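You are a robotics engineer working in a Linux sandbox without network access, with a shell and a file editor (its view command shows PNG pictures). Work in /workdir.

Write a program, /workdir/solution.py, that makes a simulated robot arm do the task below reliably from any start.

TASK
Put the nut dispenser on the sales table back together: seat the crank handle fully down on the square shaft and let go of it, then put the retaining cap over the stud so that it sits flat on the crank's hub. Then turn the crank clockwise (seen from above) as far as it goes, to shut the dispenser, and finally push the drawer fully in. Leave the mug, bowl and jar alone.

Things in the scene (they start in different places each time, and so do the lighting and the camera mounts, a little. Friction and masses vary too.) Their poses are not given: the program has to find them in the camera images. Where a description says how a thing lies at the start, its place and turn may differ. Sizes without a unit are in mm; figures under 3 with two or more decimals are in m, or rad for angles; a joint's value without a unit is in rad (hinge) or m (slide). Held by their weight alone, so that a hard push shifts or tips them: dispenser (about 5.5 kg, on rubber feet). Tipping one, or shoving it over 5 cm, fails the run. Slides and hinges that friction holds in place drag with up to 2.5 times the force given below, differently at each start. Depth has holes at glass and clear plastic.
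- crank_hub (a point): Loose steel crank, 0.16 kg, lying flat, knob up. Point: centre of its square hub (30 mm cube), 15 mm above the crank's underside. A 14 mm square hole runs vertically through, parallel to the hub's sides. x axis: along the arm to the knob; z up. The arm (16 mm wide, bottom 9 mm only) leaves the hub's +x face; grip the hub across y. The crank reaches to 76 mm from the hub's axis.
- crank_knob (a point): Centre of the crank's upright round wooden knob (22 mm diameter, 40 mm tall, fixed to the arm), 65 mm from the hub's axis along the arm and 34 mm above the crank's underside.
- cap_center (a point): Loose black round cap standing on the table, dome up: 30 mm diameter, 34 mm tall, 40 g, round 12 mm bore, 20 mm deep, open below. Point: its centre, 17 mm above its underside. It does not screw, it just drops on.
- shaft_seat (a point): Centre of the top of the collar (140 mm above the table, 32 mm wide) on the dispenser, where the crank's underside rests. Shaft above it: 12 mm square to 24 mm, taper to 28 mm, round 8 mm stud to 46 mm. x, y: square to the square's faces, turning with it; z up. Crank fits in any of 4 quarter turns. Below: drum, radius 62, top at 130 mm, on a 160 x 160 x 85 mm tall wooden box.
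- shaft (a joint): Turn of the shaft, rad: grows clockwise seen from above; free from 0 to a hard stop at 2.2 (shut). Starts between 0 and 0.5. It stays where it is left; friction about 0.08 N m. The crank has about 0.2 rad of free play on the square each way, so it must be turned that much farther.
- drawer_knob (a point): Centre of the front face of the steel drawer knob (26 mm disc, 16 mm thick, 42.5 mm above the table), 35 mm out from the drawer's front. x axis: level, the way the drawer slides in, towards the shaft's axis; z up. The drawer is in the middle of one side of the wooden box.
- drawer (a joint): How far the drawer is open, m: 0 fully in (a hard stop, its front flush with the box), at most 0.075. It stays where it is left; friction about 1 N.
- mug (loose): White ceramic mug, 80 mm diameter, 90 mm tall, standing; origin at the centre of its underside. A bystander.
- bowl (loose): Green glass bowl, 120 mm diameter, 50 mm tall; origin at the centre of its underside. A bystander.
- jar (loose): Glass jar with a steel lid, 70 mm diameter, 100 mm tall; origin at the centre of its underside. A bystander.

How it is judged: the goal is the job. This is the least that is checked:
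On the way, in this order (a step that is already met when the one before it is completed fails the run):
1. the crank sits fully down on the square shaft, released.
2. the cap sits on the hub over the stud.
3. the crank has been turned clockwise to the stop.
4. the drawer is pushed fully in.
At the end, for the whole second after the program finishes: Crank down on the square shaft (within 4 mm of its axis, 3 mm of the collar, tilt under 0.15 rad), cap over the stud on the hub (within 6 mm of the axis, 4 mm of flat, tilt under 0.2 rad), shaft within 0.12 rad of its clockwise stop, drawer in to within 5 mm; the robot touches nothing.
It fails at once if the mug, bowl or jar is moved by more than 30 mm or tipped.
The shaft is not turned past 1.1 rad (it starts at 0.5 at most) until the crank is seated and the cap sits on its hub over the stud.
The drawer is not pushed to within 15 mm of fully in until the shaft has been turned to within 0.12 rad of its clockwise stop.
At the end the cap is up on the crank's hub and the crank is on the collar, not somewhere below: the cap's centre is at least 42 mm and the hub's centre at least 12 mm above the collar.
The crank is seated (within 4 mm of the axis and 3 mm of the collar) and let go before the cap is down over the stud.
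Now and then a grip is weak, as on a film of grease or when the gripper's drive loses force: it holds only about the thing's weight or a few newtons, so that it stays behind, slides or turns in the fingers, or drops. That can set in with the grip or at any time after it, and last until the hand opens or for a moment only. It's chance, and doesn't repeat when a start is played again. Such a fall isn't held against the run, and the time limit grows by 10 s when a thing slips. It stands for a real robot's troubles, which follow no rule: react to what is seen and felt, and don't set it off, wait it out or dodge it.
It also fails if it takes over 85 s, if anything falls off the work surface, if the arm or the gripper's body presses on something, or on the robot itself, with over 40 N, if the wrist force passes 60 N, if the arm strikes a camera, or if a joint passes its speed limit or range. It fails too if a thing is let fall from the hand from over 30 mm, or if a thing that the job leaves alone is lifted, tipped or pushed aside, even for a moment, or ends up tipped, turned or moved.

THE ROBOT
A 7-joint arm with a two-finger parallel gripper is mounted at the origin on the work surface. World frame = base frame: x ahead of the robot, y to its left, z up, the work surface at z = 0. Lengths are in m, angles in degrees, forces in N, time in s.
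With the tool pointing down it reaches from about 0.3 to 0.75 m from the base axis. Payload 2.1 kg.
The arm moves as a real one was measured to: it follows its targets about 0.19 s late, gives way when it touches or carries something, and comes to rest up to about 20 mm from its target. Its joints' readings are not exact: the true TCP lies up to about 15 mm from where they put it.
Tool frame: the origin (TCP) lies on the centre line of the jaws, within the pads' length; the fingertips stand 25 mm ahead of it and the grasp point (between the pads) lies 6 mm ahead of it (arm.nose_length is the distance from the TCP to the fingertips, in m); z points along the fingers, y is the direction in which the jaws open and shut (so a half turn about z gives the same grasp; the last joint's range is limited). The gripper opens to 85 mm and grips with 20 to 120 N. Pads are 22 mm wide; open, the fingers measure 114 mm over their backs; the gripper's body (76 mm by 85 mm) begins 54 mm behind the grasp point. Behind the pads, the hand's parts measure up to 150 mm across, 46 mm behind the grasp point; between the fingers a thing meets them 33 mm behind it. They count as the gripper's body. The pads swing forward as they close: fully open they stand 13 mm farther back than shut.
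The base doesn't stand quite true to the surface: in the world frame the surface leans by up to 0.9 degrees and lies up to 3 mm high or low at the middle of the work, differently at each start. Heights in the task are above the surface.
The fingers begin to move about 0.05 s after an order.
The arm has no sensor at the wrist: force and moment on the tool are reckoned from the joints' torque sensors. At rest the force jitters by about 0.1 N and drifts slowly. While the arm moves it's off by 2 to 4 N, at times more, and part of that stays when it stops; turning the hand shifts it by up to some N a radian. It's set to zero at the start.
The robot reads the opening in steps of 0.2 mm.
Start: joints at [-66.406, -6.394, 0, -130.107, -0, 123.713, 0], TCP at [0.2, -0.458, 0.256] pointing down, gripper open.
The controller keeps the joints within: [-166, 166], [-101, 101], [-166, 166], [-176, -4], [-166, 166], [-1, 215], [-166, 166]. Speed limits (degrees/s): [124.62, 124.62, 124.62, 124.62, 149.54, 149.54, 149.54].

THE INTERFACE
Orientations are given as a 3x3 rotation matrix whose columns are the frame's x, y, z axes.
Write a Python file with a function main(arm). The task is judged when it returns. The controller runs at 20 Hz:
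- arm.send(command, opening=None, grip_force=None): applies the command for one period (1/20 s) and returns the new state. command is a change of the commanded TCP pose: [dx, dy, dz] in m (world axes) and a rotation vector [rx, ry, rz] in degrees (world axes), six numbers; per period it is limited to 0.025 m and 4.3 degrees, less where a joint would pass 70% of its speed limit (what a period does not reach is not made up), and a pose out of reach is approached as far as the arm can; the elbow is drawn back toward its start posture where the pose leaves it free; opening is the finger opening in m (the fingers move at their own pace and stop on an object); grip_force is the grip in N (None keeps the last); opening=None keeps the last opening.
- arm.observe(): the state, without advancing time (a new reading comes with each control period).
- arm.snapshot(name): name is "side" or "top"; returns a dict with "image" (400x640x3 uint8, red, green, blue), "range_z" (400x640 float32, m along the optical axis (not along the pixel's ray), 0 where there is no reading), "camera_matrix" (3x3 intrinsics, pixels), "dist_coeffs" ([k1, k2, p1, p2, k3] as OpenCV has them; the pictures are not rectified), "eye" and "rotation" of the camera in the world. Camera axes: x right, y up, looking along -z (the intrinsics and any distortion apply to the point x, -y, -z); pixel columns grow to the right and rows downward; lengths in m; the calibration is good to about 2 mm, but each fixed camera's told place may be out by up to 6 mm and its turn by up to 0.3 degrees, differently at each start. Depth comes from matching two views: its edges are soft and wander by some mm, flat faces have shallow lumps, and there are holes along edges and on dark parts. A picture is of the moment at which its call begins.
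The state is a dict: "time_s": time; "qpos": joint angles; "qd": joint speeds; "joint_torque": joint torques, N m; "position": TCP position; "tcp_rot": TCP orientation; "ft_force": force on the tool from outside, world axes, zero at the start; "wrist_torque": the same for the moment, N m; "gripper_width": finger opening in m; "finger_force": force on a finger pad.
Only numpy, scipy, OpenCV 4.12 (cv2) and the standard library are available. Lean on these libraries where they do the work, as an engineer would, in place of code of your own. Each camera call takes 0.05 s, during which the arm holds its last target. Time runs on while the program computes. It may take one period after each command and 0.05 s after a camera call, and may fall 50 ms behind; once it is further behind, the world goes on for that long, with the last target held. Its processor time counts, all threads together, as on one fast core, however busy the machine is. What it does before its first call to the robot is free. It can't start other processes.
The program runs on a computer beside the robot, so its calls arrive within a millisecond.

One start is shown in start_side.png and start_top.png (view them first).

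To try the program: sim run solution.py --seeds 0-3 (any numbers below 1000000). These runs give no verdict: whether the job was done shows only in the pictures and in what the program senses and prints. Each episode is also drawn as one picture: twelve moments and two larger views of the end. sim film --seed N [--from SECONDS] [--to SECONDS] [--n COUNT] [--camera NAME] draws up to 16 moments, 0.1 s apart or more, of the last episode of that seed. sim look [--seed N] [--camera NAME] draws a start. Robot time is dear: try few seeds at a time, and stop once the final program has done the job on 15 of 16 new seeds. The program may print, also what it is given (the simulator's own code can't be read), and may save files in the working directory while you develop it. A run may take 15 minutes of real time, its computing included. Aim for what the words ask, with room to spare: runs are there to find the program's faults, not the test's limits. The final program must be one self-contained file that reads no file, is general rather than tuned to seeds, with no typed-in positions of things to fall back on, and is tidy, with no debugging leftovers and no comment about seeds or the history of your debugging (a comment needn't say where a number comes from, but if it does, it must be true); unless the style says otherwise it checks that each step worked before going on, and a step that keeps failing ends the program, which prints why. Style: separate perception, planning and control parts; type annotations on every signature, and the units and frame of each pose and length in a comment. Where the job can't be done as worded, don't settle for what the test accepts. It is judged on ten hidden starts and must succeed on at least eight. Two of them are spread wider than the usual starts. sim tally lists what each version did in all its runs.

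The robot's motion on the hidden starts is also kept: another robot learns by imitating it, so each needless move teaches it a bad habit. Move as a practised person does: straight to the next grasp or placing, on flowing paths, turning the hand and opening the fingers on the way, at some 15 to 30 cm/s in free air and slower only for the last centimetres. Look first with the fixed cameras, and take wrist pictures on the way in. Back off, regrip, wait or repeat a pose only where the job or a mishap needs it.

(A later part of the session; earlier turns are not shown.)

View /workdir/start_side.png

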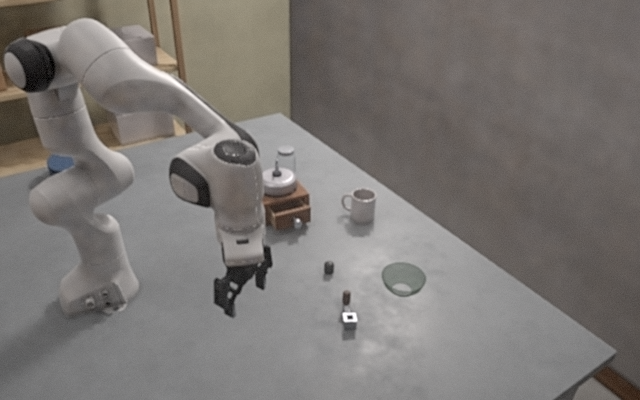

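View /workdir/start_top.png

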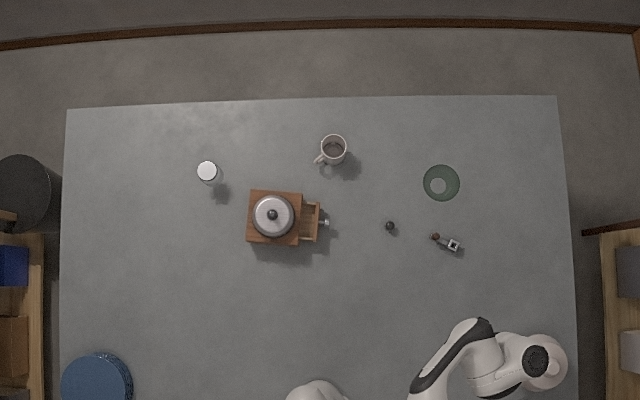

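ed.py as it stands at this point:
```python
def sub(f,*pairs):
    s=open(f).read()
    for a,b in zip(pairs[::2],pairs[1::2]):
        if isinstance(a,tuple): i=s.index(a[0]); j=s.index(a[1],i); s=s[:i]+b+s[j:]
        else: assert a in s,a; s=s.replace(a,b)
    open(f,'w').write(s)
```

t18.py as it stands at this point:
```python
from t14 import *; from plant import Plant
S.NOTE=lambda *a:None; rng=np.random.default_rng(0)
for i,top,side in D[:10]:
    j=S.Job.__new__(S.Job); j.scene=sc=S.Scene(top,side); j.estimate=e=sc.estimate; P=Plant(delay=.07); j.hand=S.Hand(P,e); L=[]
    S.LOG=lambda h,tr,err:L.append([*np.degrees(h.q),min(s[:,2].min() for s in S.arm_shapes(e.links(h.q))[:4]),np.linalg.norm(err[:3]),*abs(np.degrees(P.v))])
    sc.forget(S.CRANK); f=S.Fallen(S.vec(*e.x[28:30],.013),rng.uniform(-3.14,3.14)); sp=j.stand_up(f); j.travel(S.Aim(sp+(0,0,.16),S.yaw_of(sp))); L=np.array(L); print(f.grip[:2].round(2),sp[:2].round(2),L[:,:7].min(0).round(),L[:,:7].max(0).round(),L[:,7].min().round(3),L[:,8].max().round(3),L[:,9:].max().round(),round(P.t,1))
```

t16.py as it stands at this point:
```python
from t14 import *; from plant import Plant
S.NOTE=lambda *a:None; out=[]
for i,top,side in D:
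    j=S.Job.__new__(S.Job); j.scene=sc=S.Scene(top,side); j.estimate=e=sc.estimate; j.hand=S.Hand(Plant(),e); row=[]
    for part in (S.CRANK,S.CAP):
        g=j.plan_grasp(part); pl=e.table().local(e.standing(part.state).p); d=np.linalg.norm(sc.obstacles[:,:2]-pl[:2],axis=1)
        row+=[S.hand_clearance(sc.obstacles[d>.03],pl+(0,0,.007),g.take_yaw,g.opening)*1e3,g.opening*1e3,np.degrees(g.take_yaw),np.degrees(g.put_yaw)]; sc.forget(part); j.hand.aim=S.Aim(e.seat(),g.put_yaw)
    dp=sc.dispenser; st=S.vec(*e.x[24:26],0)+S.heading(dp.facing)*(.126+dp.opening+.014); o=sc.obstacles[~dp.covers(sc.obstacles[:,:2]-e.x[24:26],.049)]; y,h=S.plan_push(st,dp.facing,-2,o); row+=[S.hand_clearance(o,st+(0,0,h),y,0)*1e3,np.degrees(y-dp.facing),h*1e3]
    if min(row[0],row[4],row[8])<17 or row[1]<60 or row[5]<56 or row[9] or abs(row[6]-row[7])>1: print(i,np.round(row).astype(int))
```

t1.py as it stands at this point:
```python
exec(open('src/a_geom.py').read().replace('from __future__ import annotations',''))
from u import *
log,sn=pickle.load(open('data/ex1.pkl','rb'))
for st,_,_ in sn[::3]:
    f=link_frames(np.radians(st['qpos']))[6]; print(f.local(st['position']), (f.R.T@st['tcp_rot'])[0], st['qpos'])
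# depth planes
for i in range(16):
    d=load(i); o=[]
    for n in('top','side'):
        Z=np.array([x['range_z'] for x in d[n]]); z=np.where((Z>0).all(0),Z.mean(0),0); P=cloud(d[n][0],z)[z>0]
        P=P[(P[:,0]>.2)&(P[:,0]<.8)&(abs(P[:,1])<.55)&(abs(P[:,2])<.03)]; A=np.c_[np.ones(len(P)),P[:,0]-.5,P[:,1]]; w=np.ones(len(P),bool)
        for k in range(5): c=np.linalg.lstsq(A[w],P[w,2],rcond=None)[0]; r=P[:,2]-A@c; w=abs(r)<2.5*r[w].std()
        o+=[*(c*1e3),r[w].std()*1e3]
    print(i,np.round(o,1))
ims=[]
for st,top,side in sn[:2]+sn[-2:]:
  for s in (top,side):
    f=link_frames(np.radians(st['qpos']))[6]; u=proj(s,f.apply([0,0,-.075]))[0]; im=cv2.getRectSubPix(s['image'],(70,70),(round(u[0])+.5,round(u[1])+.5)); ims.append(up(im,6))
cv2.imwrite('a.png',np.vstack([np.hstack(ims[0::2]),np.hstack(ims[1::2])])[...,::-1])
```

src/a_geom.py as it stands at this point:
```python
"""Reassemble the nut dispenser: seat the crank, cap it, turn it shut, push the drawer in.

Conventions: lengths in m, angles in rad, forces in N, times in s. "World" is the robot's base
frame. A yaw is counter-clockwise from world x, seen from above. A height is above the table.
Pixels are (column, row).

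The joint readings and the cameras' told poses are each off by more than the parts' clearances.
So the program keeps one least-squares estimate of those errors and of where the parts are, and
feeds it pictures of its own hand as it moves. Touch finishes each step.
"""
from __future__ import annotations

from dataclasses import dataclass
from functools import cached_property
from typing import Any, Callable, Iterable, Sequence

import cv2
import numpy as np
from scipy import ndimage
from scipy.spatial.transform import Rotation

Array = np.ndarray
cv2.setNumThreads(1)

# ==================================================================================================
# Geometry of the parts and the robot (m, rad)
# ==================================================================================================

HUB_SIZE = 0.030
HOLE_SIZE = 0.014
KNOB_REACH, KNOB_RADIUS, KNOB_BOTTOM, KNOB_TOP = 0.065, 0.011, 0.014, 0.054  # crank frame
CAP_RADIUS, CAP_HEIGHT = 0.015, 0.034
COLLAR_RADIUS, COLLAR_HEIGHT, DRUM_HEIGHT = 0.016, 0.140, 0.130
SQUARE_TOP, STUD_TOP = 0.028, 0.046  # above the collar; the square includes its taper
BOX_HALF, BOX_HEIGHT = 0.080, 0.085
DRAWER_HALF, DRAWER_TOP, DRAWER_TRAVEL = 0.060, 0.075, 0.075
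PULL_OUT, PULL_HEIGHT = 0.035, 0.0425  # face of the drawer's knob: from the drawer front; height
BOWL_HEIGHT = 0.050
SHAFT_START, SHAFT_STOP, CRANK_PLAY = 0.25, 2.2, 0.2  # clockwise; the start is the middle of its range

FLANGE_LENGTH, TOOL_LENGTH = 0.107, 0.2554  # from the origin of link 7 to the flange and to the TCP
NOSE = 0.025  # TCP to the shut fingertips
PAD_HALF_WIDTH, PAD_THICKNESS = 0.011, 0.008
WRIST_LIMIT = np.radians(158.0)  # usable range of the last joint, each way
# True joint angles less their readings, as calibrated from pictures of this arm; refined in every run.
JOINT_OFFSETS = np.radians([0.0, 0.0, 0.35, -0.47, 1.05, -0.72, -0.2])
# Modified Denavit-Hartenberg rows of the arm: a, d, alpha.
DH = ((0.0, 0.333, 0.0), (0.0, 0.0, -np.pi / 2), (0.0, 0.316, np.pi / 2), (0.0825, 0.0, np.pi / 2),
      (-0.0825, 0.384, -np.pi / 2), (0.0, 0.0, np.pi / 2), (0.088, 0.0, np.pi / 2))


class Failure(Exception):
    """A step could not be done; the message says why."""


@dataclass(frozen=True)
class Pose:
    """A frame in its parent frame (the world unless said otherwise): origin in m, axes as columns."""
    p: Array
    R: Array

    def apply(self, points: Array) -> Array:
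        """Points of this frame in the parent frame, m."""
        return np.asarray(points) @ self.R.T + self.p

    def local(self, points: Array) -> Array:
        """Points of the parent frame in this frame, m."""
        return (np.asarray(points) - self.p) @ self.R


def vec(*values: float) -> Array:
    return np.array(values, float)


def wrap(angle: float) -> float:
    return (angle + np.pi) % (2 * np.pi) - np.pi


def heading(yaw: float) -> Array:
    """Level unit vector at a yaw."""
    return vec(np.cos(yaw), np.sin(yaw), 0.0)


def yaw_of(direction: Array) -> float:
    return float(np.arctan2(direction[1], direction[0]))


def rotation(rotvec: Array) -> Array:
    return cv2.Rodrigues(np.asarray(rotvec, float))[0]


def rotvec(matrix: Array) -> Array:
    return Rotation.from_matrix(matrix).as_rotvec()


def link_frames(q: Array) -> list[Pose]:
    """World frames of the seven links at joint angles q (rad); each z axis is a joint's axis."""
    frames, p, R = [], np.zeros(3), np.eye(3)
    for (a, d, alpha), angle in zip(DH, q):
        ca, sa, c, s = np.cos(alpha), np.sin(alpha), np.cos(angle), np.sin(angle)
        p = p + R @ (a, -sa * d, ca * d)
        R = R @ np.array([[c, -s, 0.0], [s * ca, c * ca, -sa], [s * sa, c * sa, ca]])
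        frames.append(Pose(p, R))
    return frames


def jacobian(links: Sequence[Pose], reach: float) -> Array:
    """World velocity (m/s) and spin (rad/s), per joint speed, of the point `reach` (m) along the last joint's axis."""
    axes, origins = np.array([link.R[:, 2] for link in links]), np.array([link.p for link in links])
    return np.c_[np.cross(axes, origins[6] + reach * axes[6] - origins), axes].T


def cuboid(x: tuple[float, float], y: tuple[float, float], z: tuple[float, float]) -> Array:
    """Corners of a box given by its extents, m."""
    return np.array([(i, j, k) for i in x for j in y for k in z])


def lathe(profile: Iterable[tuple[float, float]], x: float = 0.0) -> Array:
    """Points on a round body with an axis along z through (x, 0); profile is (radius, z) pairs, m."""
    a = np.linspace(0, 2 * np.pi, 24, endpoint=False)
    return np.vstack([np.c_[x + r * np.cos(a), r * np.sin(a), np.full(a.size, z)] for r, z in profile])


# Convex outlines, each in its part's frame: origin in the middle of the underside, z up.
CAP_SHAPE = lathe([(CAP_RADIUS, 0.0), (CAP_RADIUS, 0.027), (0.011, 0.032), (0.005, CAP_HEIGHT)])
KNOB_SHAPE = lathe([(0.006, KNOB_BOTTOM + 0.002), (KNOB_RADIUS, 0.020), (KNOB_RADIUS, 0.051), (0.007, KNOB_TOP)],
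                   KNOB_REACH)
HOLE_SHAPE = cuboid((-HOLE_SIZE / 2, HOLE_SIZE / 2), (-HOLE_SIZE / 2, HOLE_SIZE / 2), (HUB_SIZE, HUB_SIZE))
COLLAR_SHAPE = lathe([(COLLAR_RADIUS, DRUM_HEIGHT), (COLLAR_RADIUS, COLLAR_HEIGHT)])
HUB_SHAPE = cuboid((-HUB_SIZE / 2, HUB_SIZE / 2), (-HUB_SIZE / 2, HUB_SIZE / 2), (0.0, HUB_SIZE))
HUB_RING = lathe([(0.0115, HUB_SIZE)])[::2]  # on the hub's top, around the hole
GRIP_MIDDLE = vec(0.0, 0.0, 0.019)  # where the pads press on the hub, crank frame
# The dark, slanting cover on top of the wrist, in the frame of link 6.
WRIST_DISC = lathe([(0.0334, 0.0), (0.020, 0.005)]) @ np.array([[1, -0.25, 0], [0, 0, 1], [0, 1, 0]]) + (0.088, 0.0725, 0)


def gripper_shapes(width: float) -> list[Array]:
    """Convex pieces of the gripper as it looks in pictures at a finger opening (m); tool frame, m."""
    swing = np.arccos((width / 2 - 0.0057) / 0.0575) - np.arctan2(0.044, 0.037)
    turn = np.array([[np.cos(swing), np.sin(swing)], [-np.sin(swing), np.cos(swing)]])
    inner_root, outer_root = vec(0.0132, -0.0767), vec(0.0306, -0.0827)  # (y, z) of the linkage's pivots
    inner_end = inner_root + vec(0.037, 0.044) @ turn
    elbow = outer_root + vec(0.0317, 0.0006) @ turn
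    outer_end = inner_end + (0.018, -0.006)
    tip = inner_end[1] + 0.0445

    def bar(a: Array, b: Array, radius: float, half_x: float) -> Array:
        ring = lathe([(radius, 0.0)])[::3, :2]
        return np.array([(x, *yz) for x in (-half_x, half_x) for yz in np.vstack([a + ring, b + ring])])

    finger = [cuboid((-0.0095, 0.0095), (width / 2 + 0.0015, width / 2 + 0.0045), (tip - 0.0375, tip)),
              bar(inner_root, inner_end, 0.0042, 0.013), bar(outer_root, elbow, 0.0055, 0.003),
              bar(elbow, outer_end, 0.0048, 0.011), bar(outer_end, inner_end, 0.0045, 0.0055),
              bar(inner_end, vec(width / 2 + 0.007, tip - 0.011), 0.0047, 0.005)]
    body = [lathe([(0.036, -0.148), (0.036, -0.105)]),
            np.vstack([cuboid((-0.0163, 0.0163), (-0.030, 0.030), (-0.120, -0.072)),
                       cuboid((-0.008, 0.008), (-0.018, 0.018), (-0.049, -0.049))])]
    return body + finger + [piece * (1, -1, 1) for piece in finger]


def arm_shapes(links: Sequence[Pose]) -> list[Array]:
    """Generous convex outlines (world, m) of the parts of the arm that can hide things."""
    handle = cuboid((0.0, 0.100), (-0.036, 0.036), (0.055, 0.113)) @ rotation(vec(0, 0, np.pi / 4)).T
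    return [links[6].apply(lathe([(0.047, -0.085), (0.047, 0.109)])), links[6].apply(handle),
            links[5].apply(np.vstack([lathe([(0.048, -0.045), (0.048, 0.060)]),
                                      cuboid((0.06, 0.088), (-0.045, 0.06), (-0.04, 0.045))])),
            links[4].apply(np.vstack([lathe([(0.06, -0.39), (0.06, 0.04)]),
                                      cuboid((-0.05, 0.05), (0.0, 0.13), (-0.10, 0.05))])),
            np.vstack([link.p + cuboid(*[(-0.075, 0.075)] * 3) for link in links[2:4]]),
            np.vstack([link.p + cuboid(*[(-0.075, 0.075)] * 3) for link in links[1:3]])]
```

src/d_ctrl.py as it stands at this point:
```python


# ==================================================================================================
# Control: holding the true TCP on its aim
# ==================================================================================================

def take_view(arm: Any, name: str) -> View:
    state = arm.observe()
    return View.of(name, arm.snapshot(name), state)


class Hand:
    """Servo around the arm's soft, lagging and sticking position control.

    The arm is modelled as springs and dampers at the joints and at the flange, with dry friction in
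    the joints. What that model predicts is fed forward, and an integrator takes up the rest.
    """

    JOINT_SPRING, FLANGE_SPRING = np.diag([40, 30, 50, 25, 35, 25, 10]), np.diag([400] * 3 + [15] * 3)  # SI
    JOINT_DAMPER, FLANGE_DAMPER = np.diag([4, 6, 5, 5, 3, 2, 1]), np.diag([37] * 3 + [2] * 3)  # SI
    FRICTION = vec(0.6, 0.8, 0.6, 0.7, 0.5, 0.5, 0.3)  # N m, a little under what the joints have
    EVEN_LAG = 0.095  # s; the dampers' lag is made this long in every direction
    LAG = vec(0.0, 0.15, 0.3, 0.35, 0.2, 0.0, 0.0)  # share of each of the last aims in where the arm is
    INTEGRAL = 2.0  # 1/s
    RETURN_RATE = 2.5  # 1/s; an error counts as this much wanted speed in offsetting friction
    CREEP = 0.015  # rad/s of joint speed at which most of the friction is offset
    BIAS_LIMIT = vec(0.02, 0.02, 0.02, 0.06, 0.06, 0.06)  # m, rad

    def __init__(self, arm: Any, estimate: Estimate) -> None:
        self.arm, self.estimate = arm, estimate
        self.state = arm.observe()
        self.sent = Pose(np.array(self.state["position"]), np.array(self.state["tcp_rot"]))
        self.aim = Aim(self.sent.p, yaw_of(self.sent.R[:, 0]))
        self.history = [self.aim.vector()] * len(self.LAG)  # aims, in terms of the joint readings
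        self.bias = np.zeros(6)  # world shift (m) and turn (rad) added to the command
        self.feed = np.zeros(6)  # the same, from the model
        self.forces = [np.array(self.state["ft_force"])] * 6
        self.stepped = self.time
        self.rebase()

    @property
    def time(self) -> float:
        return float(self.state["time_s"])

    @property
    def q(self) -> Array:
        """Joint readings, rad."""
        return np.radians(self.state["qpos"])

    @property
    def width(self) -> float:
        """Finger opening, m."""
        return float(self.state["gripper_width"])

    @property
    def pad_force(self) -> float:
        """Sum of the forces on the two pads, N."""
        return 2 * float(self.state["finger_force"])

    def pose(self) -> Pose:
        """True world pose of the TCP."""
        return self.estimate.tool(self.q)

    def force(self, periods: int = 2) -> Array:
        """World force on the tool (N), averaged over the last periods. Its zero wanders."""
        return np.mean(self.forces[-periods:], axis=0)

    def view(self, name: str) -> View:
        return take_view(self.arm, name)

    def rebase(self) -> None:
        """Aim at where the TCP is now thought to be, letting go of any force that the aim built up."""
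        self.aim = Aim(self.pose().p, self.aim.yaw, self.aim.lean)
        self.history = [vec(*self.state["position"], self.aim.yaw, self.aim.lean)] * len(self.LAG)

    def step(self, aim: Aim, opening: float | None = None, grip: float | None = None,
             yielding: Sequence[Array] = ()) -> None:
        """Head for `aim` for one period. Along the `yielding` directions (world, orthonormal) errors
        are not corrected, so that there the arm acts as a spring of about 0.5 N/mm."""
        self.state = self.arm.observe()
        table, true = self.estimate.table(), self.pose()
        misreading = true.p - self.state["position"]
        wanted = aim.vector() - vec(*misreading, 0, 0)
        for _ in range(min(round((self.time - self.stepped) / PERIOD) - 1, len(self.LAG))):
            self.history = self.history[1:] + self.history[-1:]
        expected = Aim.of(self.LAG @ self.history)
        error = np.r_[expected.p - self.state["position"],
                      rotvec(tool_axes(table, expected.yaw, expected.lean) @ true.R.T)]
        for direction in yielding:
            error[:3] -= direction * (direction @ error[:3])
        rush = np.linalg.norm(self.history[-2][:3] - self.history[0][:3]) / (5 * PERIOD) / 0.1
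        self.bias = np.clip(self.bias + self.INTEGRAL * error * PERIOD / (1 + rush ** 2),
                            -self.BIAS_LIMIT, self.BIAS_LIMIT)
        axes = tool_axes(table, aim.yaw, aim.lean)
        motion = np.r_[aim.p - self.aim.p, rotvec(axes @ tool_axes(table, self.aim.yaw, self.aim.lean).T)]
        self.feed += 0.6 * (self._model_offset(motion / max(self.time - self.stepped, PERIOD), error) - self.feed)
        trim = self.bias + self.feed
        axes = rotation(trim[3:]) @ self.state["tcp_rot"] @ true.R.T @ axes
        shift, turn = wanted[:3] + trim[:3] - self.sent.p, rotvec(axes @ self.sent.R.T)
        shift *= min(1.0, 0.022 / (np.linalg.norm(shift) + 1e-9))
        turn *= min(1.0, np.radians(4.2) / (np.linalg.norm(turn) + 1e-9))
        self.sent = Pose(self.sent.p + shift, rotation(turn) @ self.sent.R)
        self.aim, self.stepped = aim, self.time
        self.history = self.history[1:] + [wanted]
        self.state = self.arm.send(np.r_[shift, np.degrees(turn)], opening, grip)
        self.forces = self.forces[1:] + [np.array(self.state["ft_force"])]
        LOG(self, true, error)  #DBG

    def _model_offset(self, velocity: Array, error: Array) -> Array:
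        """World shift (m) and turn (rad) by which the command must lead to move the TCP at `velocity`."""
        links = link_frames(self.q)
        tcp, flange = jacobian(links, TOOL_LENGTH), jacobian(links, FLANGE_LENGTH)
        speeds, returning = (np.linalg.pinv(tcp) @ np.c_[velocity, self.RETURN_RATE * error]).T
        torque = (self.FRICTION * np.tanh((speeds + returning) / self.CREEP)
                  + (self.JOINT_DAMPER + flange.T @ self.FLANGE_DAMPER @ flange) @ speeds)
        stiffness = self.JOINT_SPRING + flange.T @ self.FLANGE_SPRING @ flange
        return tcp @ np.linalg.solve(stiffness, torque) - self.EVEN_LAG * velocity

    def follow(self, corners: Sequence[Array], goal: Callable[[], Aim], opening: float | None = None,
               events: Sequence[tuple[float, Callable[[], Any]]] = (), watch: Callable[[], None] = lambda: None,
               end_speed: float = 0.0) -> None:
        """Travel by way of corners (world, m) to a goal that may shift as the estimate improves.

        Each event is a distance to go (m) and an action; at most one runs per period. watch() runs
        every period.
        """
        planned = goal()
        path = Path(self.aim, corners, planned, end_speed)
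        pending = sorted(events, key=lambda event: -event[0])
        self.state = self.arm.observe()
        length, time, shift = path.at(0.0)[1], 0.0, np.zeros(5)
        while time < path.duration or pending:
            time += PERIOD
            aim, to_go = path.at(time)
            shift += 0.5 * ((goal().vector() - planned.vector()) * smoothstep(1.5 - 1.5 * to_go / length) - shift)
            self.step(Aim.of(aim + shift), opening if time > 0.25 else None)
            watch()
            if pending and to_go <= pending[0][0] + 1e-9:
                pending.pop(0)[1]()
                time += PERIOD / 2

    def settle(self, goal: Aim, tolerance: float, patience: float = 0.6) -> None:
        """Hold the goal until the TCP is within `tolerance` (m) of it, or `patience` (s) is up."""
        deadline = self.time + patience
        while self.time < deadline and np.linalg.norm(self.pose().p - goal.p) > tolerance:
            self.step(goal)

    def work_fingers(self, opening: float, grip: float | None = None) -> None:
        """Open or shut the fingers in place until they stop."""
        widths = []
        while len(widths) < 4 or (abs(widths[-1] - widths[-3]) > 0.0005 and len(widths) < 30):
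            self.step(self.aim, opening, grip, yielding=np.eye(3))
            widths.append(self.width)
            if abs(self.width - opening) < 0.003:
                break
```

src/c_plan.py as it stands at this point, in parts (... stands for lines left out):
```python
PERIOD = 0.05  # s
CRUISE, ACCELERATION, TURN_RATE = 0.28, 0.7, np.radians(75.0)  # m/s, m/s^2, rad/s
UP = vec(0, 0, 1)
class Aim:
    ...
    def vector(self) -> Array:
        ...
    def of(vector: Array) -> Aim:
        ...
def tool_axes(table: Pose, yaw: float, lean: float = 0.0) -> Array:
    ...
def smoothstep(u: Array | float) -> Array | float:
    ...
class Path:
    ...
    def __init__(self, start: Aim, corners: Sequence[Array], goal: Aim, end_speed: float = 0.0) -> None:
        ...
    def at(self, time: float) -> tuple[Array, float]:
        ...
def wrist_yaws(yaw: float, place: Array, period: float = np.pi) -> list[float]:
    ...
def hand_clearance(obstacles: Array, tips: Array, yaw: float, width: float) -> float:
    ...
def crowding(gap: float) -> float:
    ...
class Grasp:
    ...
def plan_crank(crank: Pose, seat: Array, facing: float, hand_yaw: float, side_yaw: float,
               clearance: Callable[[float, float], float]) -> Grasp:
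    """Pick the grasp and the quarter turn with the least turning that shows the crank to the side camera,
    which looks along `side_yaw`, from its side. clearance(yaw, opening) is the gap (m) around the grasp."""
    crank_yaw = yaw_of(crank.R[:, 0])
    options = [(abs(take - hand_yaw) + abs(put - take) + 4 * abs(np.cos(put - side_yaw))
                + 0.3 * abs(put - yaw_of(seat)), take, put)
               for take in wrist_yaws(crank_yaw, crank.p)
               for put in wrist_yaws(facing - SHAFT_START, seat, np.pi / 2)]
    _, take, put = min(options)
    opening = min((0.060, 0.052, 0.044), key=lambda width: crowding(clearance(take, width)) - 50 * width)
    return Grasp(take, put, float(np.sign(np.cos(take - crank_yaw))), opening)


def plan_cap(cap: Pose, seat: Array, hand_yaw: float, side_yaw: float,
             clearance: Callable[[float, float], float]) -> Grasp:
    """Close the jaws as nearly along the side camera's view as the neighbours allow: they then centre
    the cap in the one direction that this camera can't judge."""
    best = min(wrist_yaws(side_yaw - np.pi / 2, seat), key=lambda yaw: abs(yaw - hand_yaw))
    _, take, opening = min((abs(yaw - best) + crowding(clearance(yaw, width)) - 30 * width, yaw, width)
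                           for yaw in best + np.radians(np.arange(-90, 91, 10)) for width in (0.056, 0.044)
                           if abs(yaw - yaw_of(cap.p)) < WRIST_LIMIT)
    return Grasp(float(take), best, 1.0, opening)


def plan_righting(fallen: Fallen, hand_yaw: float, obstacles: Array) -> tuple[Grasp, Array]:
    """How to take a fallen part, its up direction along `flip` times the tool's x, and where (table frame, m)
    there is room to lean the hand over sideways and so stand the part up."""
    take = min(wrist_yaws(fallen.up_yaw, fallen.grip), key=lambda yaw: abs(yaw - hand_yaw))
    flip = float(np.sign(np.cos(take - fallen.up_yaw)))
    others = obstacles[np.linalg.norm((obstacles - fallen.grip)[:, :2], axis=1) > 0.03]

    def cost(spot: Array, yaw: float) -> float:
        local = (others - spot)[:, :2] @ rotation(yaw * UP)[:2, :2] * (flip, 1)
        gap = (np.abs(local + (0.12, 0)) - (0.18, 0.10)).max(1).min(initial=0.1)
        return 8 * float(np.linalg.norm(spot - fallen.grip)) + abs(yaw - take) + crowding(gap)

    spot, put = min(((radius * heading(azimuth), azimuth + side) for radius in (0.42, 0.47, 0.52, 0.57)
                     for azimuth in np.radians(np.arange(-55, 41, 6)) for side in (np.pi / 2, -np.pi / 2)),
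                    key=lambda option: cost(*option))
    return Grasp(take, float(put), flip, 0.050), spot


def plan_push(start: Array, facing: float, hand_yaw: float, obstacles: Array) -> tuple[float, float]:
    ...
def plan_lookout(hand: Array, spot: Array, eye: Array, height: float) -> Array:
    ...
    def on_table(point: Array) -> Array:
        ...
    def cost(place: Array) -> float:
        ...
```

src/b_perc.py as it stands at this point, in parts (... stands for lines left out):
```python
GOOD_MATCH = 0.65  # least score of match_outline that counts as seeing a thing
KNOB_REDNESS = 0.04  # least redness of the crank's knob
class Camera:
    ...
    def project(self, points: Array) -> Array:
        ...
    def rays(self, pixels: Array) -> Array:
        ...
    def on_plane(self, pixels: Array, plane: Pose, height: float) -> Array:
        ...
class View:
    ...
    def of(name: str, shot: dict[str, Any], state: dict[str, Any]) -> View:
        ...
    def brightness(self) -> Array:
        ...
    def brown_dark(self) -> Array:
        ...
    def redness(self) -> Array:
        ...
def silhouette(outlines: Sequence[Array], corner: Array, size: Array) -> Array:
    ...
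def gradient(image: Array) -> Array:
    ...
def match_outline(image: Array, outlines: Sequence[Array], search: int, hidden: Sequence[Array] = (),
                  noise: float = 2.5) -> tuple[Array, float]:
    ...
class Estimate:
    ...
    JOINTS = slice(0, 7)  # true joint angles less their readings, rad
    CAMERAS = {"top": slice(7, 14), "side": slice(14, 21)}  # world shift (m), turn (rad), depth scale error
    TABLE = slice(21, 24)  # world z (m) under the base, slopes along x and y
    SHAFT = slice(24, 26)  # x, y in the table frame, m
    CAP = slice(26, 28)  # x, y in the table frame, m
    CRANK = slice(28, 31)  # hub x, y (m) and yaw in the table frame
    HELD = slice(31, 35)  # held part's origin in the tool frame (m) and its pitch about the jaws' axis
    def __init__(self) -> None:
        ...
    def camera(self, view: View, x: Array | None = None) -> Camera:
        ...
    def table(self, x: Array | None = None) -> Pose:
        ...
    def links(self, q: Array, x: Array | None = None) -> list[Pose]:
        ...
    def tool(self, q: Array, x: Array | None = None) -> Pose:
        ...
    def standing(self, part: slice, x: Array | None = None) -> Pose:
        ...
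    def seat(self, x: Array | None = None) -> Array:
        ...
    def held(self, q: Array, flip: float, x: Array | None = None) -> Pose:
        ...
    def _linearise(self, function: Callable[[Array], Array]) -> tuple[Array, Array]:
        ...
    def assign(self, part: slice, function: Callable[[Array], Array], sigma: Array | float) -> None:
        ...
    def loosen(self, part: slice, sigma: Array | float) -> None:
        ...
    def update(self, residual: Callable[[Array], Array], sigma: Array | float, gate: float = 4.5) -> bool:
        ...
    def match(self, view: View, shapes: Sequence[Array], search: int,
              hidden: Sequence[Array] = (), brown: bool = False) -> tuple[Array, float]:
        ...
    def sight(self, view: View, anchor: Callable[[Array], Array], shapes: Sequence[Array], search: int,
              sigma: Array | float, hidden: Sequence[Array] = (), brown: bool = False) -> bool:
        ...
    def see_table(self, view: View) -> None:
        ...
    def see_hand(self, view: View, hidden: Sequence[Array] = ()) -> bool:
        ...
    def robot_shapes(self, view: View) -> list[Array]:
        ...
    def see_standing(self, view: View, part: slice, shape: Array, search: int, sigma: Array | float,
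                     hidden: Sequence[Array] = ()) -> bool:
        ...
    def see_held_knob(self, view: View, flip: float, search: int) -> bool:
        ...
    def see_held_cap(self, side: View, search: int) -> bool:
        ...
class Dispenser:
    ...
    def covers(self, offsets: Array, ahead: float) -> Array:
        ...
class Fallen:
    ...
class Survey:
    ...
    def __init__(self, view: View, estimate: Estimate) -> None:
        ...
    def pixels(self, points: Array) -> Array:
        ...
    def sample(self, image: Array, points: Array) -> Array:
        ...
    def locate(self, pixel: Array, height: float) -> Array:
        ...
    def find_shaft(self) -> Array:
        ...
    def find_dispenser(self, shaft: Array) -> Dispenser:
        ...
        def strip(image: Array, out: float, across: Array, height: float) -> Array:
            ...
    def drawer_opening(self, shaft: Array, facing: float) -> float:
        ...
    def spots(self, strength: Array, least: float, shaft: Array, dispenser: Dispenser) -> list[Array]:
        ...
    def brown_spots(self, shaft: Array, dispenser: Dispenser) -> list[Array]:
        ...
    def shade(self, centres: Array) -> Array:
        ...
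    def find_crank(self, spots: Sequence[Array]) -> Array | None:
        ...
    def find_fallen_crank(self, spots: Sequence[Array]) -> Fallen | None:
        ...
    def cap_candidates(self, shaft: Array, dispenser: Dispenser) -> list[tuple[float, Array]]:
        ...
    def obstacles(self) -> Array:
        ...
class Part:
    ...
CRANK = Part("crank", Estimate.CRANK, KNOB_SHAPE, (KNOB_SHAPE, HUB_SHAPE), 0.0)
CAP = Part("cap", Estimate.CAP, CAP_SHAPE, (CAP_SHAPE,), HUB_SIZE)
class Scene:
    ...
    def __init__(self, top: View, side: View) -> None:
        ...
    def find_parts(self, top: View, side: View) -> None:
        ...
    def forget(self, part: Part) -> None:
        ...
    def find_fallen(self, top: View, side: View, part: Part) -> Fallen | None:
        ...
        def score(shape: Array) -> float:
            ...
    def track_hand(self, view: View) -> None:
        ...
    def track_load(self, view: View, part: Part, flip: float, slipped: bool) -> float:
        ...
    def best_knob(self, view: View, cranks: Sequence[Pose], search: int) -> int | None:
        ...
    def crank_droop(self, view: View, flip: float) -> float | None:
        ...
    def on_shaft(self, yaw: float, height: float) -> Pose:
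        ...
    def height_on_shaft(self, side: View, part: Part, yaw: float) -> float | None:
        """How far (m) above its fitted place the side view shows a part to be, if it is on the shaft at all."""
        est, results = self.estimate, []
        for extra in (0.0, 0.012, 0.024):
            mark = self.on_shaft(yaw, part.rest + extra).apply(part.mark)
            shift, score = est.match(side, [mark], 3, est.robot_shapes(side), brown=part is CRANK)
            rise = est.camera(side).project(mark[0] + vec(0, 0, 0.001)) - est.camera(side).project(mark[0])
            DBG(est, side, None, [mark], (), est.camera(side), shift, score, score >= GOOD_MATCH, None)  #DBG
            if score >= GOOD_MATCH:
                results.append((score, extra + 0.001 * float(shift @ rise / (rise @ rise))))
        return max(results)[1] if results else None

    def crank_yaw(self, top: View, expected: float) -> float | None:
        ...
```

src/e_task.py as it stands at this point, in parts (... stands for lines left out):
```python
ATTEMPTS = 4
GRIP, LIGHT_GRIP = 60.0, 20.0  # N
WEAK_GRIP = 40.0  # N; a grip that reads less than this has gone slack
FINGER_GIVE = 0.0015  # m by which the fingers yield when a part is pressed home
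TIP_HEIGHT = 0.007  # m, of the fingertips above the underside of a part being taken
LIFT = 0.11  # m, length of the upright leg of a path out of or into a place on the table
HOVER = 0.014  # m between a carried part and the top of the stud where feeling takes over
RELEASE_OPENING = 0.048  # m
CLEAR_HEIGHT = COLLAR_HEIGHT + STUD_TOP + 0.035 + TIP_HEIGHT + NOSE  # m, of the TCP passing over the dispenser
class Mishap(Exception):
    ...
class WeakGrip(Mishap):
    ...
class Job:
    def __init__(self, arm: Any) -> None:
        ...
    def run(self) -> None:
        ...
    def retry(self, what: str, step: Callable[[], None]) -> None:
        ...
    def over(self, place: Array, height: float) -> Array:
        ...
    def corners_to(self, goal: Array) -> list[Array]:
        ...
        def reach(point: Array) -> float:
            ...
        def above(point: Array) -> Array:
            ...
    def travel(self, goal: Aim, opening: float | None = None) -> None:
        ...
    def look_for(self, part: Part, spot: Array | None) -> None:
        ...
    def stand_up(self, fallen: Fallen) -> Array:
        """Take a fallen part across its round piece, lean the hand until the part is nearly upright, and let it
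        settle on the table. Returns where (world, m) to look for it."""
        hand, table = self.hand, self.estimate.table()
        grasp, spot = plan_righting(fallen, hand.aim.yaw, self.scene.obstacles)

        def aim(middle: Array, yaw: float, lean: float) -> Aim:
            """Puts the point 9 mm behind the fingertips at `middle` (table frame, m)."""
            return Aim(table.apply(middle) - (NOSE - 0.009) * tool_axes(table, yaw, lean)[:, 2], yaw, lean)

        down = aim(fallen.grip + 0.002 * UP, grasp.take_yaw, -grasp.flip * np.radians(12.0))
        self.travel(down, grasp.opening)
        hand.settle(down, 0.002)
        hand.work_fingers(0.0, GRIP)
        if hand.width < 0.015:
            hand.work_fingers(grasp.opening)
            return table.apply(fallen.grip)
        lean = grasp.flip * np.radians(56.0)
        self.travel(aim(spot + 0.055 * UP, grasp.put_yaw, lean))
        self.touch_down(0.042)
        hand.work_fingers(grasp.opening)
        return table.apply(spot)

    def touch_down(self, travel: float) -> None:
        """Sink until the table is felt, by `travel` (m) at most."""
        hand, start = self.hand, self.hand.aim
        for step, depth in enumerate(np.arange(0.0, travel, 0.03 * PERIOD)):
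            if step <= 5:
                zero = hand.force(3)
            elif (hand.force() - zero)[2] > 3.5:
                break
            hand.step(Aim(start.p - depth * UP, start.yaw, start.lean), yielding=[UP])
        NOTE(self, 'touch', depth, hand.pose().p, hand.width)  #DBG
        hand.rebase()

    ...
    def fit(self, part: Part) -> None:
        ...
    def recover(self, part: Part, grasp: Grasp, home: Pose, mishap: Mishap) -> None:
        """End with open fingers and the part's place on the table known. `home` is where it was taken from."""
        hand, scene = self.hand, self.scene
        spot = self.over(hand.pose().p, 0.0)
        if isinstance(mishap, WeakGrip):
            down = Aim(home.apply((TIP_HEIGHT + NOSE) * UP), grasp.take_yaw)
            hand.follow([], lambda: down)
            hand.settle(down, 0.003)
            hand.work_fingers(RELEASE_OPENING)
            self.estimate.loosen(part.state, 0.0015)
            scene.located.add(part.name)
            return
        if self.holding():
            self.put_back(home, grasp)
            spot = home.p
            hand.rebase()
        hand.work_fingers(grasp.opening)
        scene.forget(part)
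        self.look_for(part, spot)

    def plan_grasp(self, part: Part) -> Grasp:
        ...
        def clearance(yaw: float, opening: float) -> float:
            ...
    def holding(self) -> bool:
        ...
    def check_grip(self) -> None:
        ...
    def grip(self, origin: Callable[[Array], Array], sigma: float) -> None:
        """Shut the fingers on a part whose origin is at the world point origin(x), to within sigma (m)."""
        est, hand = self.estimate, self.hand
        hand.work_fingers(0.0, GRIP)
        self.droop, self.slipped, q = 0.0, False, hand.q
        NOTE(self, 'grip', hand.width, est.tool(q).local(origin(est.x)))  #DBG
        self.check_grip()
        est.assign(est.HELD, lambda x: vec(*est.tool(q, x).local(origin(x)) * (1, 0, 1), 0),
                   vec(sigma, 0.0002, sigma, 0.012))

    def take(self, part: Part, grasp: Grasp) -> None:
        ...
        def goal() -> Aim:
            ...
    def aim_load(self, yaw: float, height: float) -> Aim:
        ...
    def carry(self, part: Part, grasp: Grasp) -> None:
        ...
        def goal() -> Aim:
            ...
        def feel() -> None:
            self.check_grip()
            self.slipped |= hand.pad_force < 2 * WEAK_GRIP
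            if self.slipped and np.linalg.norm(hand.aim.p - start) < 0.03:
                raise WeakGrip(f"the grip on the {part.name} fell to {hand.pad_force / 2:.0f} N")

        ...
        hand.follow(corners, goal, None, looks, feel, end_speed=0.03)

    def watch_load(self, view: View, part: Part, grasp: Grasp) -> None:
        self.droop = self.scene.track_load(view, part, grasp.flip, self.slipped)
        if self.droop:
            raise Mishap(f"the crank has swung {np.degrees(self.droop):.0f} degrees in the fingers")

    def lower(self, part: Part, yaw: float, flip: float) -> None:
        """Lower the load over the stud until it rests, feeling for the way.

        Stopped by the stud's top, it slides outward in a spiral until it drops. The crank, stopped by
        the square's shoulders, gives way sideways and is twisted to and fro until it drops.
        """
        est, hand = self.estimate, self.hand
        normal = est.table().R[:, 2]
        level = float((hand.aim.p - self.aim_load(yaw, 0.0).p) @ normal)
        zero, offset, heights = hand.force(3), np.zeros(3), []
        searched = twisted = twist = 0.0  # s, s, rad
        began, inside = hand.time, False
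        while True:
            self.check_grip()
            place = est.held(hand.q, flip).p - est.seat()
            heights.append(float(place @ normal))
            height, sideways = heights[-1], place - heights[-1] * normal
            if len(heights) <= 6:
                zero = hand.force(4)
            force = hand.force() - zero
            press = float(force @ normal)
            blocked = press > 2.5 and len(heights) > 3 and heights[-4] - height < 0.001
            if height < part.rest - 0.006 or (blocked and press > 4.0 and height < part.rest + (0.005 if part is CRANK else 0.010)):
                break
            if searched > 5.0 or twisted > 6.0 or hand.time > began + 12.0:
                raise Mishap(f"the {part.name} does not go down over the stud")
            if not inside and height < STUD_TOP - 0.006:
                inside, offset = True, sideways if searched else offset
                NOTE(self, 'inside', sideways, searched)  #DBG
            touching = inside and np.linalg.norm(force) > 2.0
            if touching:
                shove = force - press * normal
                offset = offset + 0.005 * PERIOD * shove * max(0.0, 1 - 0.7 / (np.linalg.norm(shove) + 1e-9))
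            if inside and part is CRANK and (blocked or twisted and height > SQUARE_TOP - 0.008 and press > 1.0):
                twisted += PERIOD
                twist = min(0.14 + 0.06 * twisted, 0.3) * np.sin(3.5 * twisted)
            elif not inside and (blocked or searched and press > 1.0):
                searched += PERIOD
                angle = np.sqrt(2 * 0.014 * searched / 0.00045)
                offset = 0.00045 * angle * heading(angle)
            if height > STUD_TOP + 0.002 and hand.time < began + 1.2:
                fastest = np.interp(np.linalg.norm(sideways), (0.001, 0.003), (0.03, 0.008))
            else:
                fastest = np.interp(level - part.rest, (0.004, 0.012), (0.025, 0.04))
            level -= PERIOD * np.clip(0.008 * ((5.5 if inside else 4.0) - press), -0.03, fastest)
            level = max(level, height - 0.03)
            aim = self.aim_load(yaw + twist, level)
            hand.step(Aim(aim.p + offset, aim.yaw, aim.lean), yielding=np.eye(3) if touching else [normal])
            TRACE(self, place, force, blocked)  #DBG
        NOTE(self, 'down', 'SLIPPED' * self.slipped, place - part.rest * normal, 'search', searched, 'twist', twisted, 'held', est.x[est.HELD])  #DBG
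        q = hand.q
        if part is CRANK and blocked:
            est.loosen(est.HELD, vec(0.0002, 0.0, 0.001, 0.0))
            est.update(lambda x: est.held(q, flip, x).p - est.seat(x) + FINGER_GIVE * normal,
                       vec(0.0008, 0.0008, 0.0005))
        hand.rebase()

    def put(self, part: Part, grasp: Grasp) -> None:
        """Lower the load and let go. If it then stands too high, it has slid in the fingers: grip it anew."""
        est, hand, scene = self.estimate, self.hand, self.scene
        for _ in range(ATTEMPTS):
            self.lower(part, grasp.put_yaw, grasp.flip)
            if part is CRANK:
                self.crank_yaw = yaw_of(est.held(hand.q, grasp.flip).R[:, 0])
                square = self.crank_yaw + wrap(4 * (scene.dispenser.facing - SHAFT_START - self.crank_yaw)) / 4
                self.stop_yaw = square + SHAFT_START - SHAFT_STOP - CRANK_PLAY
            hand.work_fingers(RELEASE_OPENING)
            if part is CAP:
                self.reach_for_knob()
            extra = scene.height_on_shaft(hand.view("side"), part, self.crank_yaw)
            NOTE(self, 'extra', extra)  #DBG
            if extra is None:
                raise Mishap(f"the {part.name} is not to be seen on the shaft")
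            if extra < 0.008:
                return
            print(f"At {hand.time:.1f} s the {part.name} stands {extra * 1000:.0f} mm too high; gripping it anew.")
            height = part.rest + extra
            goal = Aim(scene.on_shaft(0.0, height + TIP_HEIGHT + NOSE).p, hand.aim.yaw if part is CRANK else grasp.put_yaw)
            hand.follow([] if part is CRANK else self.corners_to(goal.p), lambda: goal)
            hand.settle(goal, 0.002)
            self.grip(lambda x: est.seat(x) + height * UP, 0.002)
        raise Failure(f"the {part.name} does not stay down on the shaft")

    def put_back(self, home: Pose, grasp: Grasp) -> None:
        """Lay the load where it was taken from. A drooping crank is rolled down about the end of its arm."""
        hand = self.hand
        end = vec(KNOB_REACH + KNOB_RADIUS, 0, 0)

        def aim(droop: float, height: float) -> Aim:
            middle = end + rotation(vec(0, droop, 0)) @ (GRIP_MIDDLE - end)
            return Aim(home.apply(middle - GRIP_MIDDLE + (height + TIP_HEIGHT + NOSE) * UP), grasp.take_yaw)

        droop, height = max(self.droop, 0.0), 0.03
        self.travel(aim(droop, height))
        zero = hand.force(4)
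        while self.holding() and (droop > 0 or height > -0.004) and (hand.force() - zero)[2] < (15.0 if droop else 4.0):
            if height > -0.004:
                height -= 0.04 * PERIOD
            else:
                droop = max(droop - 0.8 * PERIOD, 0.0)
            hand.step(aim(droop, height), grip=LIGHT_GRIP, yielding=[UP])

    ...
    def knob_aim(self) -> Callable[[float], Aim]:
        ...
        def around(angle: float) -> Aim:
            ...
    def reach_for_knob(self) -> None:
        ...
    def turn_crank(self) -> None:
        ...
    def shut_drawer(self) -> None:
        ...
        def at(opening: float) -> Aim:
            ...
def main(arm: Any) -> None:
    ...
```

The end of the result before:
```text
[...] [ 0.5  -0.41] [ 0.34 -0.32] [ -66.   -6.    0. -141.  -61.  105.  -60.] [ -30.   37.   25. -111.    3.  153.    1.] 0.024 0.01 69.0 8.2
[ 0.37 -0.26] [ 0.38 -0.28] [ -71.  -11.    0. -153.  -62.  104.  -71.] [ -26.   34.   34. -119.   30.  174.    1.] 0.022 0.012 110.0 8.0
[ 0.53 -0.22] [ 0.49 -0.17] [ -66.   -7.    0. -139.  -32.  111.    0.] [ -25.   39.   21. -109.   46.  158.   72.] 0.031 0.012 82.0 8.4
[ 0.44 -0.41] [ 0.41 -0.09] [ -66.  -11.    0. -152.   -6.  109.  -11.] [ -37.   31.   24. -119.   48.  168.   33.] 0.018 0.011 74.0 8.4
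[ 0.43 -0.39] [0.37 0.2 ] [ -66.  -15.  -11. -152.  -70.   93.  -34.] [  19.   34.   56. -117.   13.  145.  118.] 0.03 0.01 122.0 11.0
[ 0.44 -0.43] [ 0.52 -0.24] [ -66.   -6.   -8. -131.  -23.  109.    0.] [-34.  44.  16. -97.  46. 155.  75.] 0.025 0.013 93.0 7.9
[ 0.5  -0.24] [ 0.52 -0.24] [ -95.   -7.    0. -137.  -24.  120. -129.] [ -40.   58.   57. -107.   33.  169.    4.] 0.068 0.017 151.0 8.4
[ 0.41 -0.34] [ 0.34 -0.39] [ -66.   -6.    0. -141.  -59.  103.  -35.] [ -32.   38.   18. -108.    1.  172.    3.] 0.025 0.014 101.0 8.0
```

```bash
cd /workdir; python3 - <<'E'
from ed import sub
sub('src/a_geom.py',"WRIST_LIMIT =","SPEED_LIMITS = np.radians([124.62] * 4 + [149.54] * 3)  # of the joints, rad/s\nEASY_REACH = 0.75  # from the base's axis, with the tool pointing down\nWRIST_LIMIT =")
sub('src/d_ctrl.py',("        shift *= min","        self.sent = Pose(self.sent.p +"),'''        speeds = np.linalg.pinv(jacobian(link_frames(self.q), TOOL_LENGTH)) @ np.r_[shift, turn] / PERIOD
        excess = max(1.0, np.linalg.norm(shift) / 0.024, np.linalg.norm(turn) / np.radians(4.25),
                     np.abs(speeds / SPEED_LIMITS).max() / 0.63)  # the arm would drop what is beyond its limits
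        shift, turn = shift / excess, turn / excess
''')
sub('src/c_plan.py',("def plan_righting","    others ="),'''def plan_righting(fallen: Fallen, obstacles: Array) -> tuple[Grasp, Array]:
    """How to take a fallen part with its up direction along the tool's x, and where (table frame, m) there is
    room to lean the hand over sideways and so stand the part up."""
    radial = yaw_of(fallen.grip)
    take = radial + float(np.clip(wrap(fallen.up_yaw - radial), -WRIST_LIMIT, WRIST_LIMIT))
''',"[:2, :2] * (flip, 1)","[:2, :2]","float(put), flip, 0.050","float(put), 1.0, 0.050",
("    options = [(abs(take - hand_yaw)","    opening = min"),'''
    def cost(take: float, put: float) -> float:
        sweep = put - take + crank_yaw - np.linspace(0, SHAFT_STOP + CRANK_PLAY, 12)
        reach = max(np.linalg.norm((seat + KNOB_REACH * heading(yaw))[:2]) for yaw in sweep)
        return (abs(take - hand_yaw) + abs(put - take) + 0.3 * abs(put - yaw_of(seat))
                + 4 * abs(np.cos(put - side_yaw)) + 200 * max(reach - EASY_REACH, 0.0))

    take, put = min(((take, put) for take in wrist_yaws(crank_yaw, crank.p)
                     for put in wrist_yaws(facing - SHAFT_START, seat, np.pi / 2)), key=lambda pair: cost(*pair))
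''',("Pick the grasp and the quarter","    crank_yaw ="),'''Pick the grasp and the quarter turn with little turning of the hand that keep the knob within reach and
    show the crank broadside to the side camera, which looks along `side_yaw`. clearance(yaw, opening) is the
    gap (m) around the grasp."""
''')
sub('src/b_perc.py',"            if score >= GOOD_MATCH:\n                results","            if np.isnan(score):\n                results.append((0.0, 0.0))\n            elif score >= GOOD_MATCH:\n                results",
"to be, if it is on the shaft at all.\"\"\"","to be: None if it isn't on the shaft,\n        0 if the robot hides the place.\"\"\"")
sub('src/e_task.py',
("        grasp, spot = plan_righting","    def touch_down"),'''        grasp, spot = plan_righting(fallen, self.scene.obstacles)

        def aim(middle: Array, yaw: float, lean: float) -> Aim:
            """Puts the point 10 mm behind the fingertips at `middle` (table frame, m)."""
            return Aim(table.apply(middle) - (NOSE - 0.010) * tool_axes(table, yaw, lean)[:, 2], yaw, lean)

        down = aim(fallen.grip + 0.001 * UP, grasp.take_yaw, 0.0)
        self.travel(down, grasp.opening)
        hand.settle(down, 0.002)
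        hand.work_fingers(0.0, GRIP)
        if hand.width < 0.015:
            hand.work_fingers(grasp.opening)
            return table.apply(fallen.grip)
        upright, lean = aim(spot + LIFT * UP, grasp.put_yaw, 0.0), np.radians(64.0)
        self.travel(upright)
        hand.follow([], lambda: aim(spot + 0.056 * UP, grasp.put_yaw, lean))
        self.touch_down(0.044)
        hand.work_fingers(grasp.opening)
        hand.follow([], lambda: aim(spot + 0.08 * UP, grasp.put_yaw, lean), end_speed=0.05)
        hand.follow([], lambda: aim(spot + 0.14 * UP, grasp.put_yaw, 0.0))
        return table.apply(spot)

''',
"flip: float) -> None:\n        \"\"\"Lower the load over the stud until it rests, feeling for the way.","flip: float) -> bool:\n        \"\"\"Lower the load over the stud, feeling for the way. Returns whether it was felt, in a sound grip,\n        to come to rest at the right height.",
"            if len(heights) <= 6:","            if len(heights) <= 6 and heights[0] > STUD_TOP + 0.008:",
"            self.check_grip()\n            place =","            self.check_grip()\n            self.slipped |= hand.pad_force < 2 * WEAK_GRIP\n            place =",
"        q = hand.q\n        if part is CRANK and blocked:","        q, felt = hand.q, blocked and not self.slipped and abs(height + FINGER_GIVE - part.rest) < 0.004\n        if felt and part is CRANK:",
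"0.0008, 0.0005))\n        hand.rebase()\n","0.0008, 0.0005))\n        hand.rebase()\n        return felt\n",
"            self.lower(part, grasp.put_yaw","            felt = self.lower(part, grasp.put_yaw",
'extra = scene.height_on_shaft(hand.view("side"), part, self.crank_yaw)','extra = 0.0 if felt else scene.height_on_shaft(hand.view("side"), part, self.crank_yaw)',
'"""Lower the load and let go. If it then stands too high, it has slid in the fingers: grip it anew."""','"""Lower the load and let go. Unless it was felt to seat, look; if it stands too high, grip it anew."""',
"self.put_back(home, grasp)","self.put_back(part, home, grasp)","def put_back(self, home","def put_back(self, part: Part, home",
'''        droop, height = max(self.droop, 0.0), 0.03
        self.travel(aim(droop, height))
        zero = hand.force(4)
''','''        def look() -> None:
            droop = self.scene.crank_droop(hand.view("side"), grasp.flip) if part is CRANK else None
            self.droop = self.droop if droop is None else droop

        hand.follow(self.corners_to(aim(0.0, 0.0).p), lambda: aim(max(self.droop, 0.0), 0.03), events=[(0.15, look)])
        droop, height, zero = max(self.droop, 0.0), 0.03, hand.force(4)
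        NOTE(self, 'put_back', droop)  #DBG
''')
E
python3 t18.py; python3 t16.py | awk '{print}' | head -30; python3 build.py; echo '[1,1.25,1.6,0.036]' > inj.json;  sim run devrun.py --seeds 18-20 | grep -v -e printed -e "inside"; rm inj.json
```

```text
[ 0.46 -0.4 ] [ 0.49 -0.17] [ -98.   -6.    0. -132.  -19.  120. -133.] [ -51.   64.   64. -112.   24.  144.    1.] 0.033 0.01 95.0 11.0
[ 0.52 -0.38] [ 0.36 -0.22] [ -66.  -10.   -0. -151.  -61.   95.    0.] [  -3.   37.   22. -105.    1.  147.  164.] 0.025 0.02 110.0 10.7
[ 0.5  -0.41] [ 0.34 -0.32] [ -66.   -6.  -13. -142.  -57.  101.    0.] [  -7.   41.    6. -104.    9.  146.  158.] 0.028 0.015 104.0 10.7
[ 0.37 -0.26] [ 0.38 -0.28] [ -66.   -9.   -8. -146.  -58.  100.    0.] [  -5.   41.   22. -117.    3.  161.  158.] 0.026 0.016 107.0 10.4
[ 0.53 -0.22] [ 0.49 -0.17] [ -98.   -7.    0. -135.  -29.  120. -133.] [ -50.   63.   64. -113.   24.  145.    2.] 0.041 0.01 96.0 11.4
[ 0.44 -0.41] [ 0.37 -0.43] [ -66.   -6.  -27. -131.  -45.  110.    0.] [  -4.   52.    6. -101.   15.  148.  155.] 0.035 0.014 100.0 11.0
[ 0.43 -0.39] [0.37 0.2 ] [ -66.  -82.    0. -152.  -17.  120.  -74.] [ -18.   31.  118. -119.   39.  150.  112.] 0.005 0.01 86.0 12.3
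[ 0.44 -0.43] [ 0.52 -0.24] [ -95.   -6.    0. -131.  -24.  120. -126.] [ -48.   65.   56. -103.   18.  144.    1.] 0.042 0.011 91.0 11.2
[ 0.5  -0.24] [ 0.52 -0.24] [ -95.   -7.    0. -136.  -18.  120. -127.] [ -45.   65.   56. -103.   20.  150.    4.] 0.046 0.013 92.0 10.3
[ 0.41 -0.34] [ 0.34 -0.39] [ -66.   -6.  -20. -134.  -53.  103.    0.] [  -7.   46.   10. -109.    7.  153.  161.] 0.035 0.014 101.0 10.9
0 [ 44  60  12 -29  19  56 -49 -29 100   0  32]
7 [ 42  60  -4  -5  17  56 -32 -22 100   0  32]
14 [ 12  44 -99  -2 100  56 -26 -26  81   0  32]
104 [  0  60  36 -25 100  56 -29 -29  70   0  32]
105 [  25   60 -128  -13   17   56  -67  -27   75    0   32]
108 [ 16  44  36 -18 100  56 -26 -26 100   0  32]
118 [  36   60  -96 -113   22   56  -22  -32   72    0   32]
119 [  1  60 -21 -25  18  56 -61 -31 100   0  32]
122 [  11   44 -111  -23   66   56  -30  -30  100    0   32]
125 [ 43  60 -95 -22  16  56 -31 -31  60   0  32]
126 [  7  44  36  -2  17  56 -38 -28  83   0  32]
127 [ 42  60 -66  -2  17  44 -41 -31 100   0  32]
128 [  15   60 -105  -17   54   56  -33  -33  100    0   32]
129 [ 22  60 -48  -1  21  56   6 -24 100   0  32]
133 [ 41  60 -68 -11  20  56 -70 -30  80   0  32]
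136 [ 33  60 -53 -18  20  56 -42 -32 100   0  32]
144 [ 16  60 -84 -26  33  56 -28 -28 100   0  32]
148 [ 35  60 -61  -9  15  44 -26 -26 100   0  32]
152 [ 13  60  21 -12  55  56 -27 -27 100   0  32]
157 [ 44  60 -45 -22  21  56  -8 -28 100   0  32]
163 [ 10  44 -90  -3  46  56 -31 -31 100   0  32]
15361.43 [  38   60 -129  -17   20   56  -49  -29  100    0   32]
seed 18: ran (42.37 s, 0.37 s of it while the program computed)
  peaks (forces smoothed over 0.04 s; joint_speed as a share of its limit): {'wrist_N': 11.1, 'joint_speed': 0.66}
      0.2 survey -1.78 0.059 [ 0.65    0.1218  0.5528 -0.2335  0.4844 -0.2145  3.104 ]
      3.1 grip 0.0292 [ 0.0003 -0.0002  0.0315]
      5.6 look {'cap'} Fallen(grip=array([ 0.4897, -0.1876,  0.013 ]), up_yaw=-1.3799314406217533) None
    At 5.6 s the crank lies on its side; standing it up.
     11.6 touch 0.009 [ 0.4197 -0.0265  0.0387] 0.0199
     15.1 look {'crank', 'cap'} None None
    At 15.1 s, attempt 1 to seat the crank: the fingers are 35 mm apart, so they don't hold the part.
     18.0 grip 0.0292 [-0.0002  0.0007  0.0314]
     24.0 down  [-0.0024 -0.003  -0.0008] search 0.0 twist 1.55 held [-0.0005  0.      0.0316  0.0069]
     24.2 extra 0.0
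     27.7 grip 0.0281 [0.001  0.0008 0.0344]
     31.8 down  [ 0.0007 -0.0008  0.0002] search 0.0 twist 0.0 held [ 0.002  -0.      0.0317  0.    ]
     33.5 extra 0.0
     36.1 stop -0.266 -0.6748 6.2558
     40.2 shut 0.001 -0.024 7.2025 0.0 0.0325
    Done: the crank and the cap are on, the dispenser is shut and the drawer is in.
    data/r15807.30.pkl
seed 19: ran (34.08 s, 0.18 s of it while the program computed)
  peaks (forces smoothed over 0.04 s; joint_speed as a share of its limit): {'wrist_N': 13.1, 'joint_speed': 0.46}
      0.2 survey -1.8 0.061 [ 0.6442  0.2701  0.6641 -0.1887  0.4212 -0.4182  0.7405]
      3.1 grip 0.029 [0.0004 0.0002 0.0318]
      5.7 look {'crank', 'cap'} None None
    At 5.7 s, attempt 1 to seat the crank: the fingers are 35 mm apart, so they don't hold the part.
      8.1 grip 0.029 [0.0003 0.0012 0.0321]
     15.3 down  [-0.0011 -0.0033 -0.0018] search 0.0 twist 0.95 held [-0.0004 -0.      0.0319  0.0073]
     15.5 extra 0.0
     19.2 grip 0.0278 [0.0009 0.0007 0.0345]
     23.8 down  [ 0.001  -0.0003 -0.0004] search 0.0 twist 0.0 held [ 0.0012 -0.      0.0322  0.    ]
     25.4 extra 0.0
     28.0 stop -0.2264 -0.5633 6.2948
     31.9 shut 0.0006 -0.0252 7.4551 0.0 0.0325
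    Done: the crank and the cap are on, the dispenser is shut and the drawer is in.
    data/r15800.44.pkl
seed 20: ran (46.56 s, 0.41 s of it while the program computed)
  peaks (forces smoothed over 0.04 s; joint_speed as a share of its limit): {'wrist_N': 33.71, 'joint_speed': 0.67}
      0.2 survey -1.55 0.042 [ 0.6151  0.0534  0.6691 -0.2014  0.3876 -0.3307  2.6366]
      2.6 grip 0.029 [0.0001 0.     0.0315]
      5.2 look {'cap', 'crank'} None None
    At 5.2 s, attempt 1 to seat the crank: the fingers are 35 mm apart, so they don't hold the part.
      8.2 grip 0.002 [-0.0149 -0.0058  0.0555]
     10.5 look {'cap'} Fallen(grip=array([ 0.3851, -0.1497,  0.013 ]), up_yaw=1.2553583362194214) None
    At 10.5 s the crank lies on its side; standing it up.
     16.1 touch 0.009 [ 0.4352 -0.1756  0.0403] 0.0199
     19.5 look {'cap', 'crank'} None None
    At 19.5 s, attempt 2 to seat the crank: the fingers are 2 mm apart, so they don't hold the part.
     22.4 grip 0.029 [ 0.0008 -0.0007  0.0325]
     28.9 down  [-0.0013 -0.0006  0.0001] search 0.0 twist 2.1 held [ 0.0009  0.      0.0329 -0.0001]
     29.1 extra 0.0
     32.2 grip 0.0274 [0.0012 0.0006 0.0344]
     36.1 down  [ 0.0007 -0.0002  0.0003] search 0.0 twist 0.0 held [ 0.002  -0.      0.0322  0.    ]
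     37.7 extra 0.0
     40.3 stop -0.1998 -0.5309 6.3904
     44.4 shut -0.0007 -0.029 7.3192 0.0 0.0325
    Done: the crank and the cap are on, the dispenser is shut and the drawer is in.
    data/r15802.35.pkl
seed 18 drawn, picture: /workdir/pics/film_109_18.png
seed 19 drawn, picture: /workdir/pics/film_109_19.png
seed 20 drawn, picture: /workdir/pics/film_109_20.png
3 run
```

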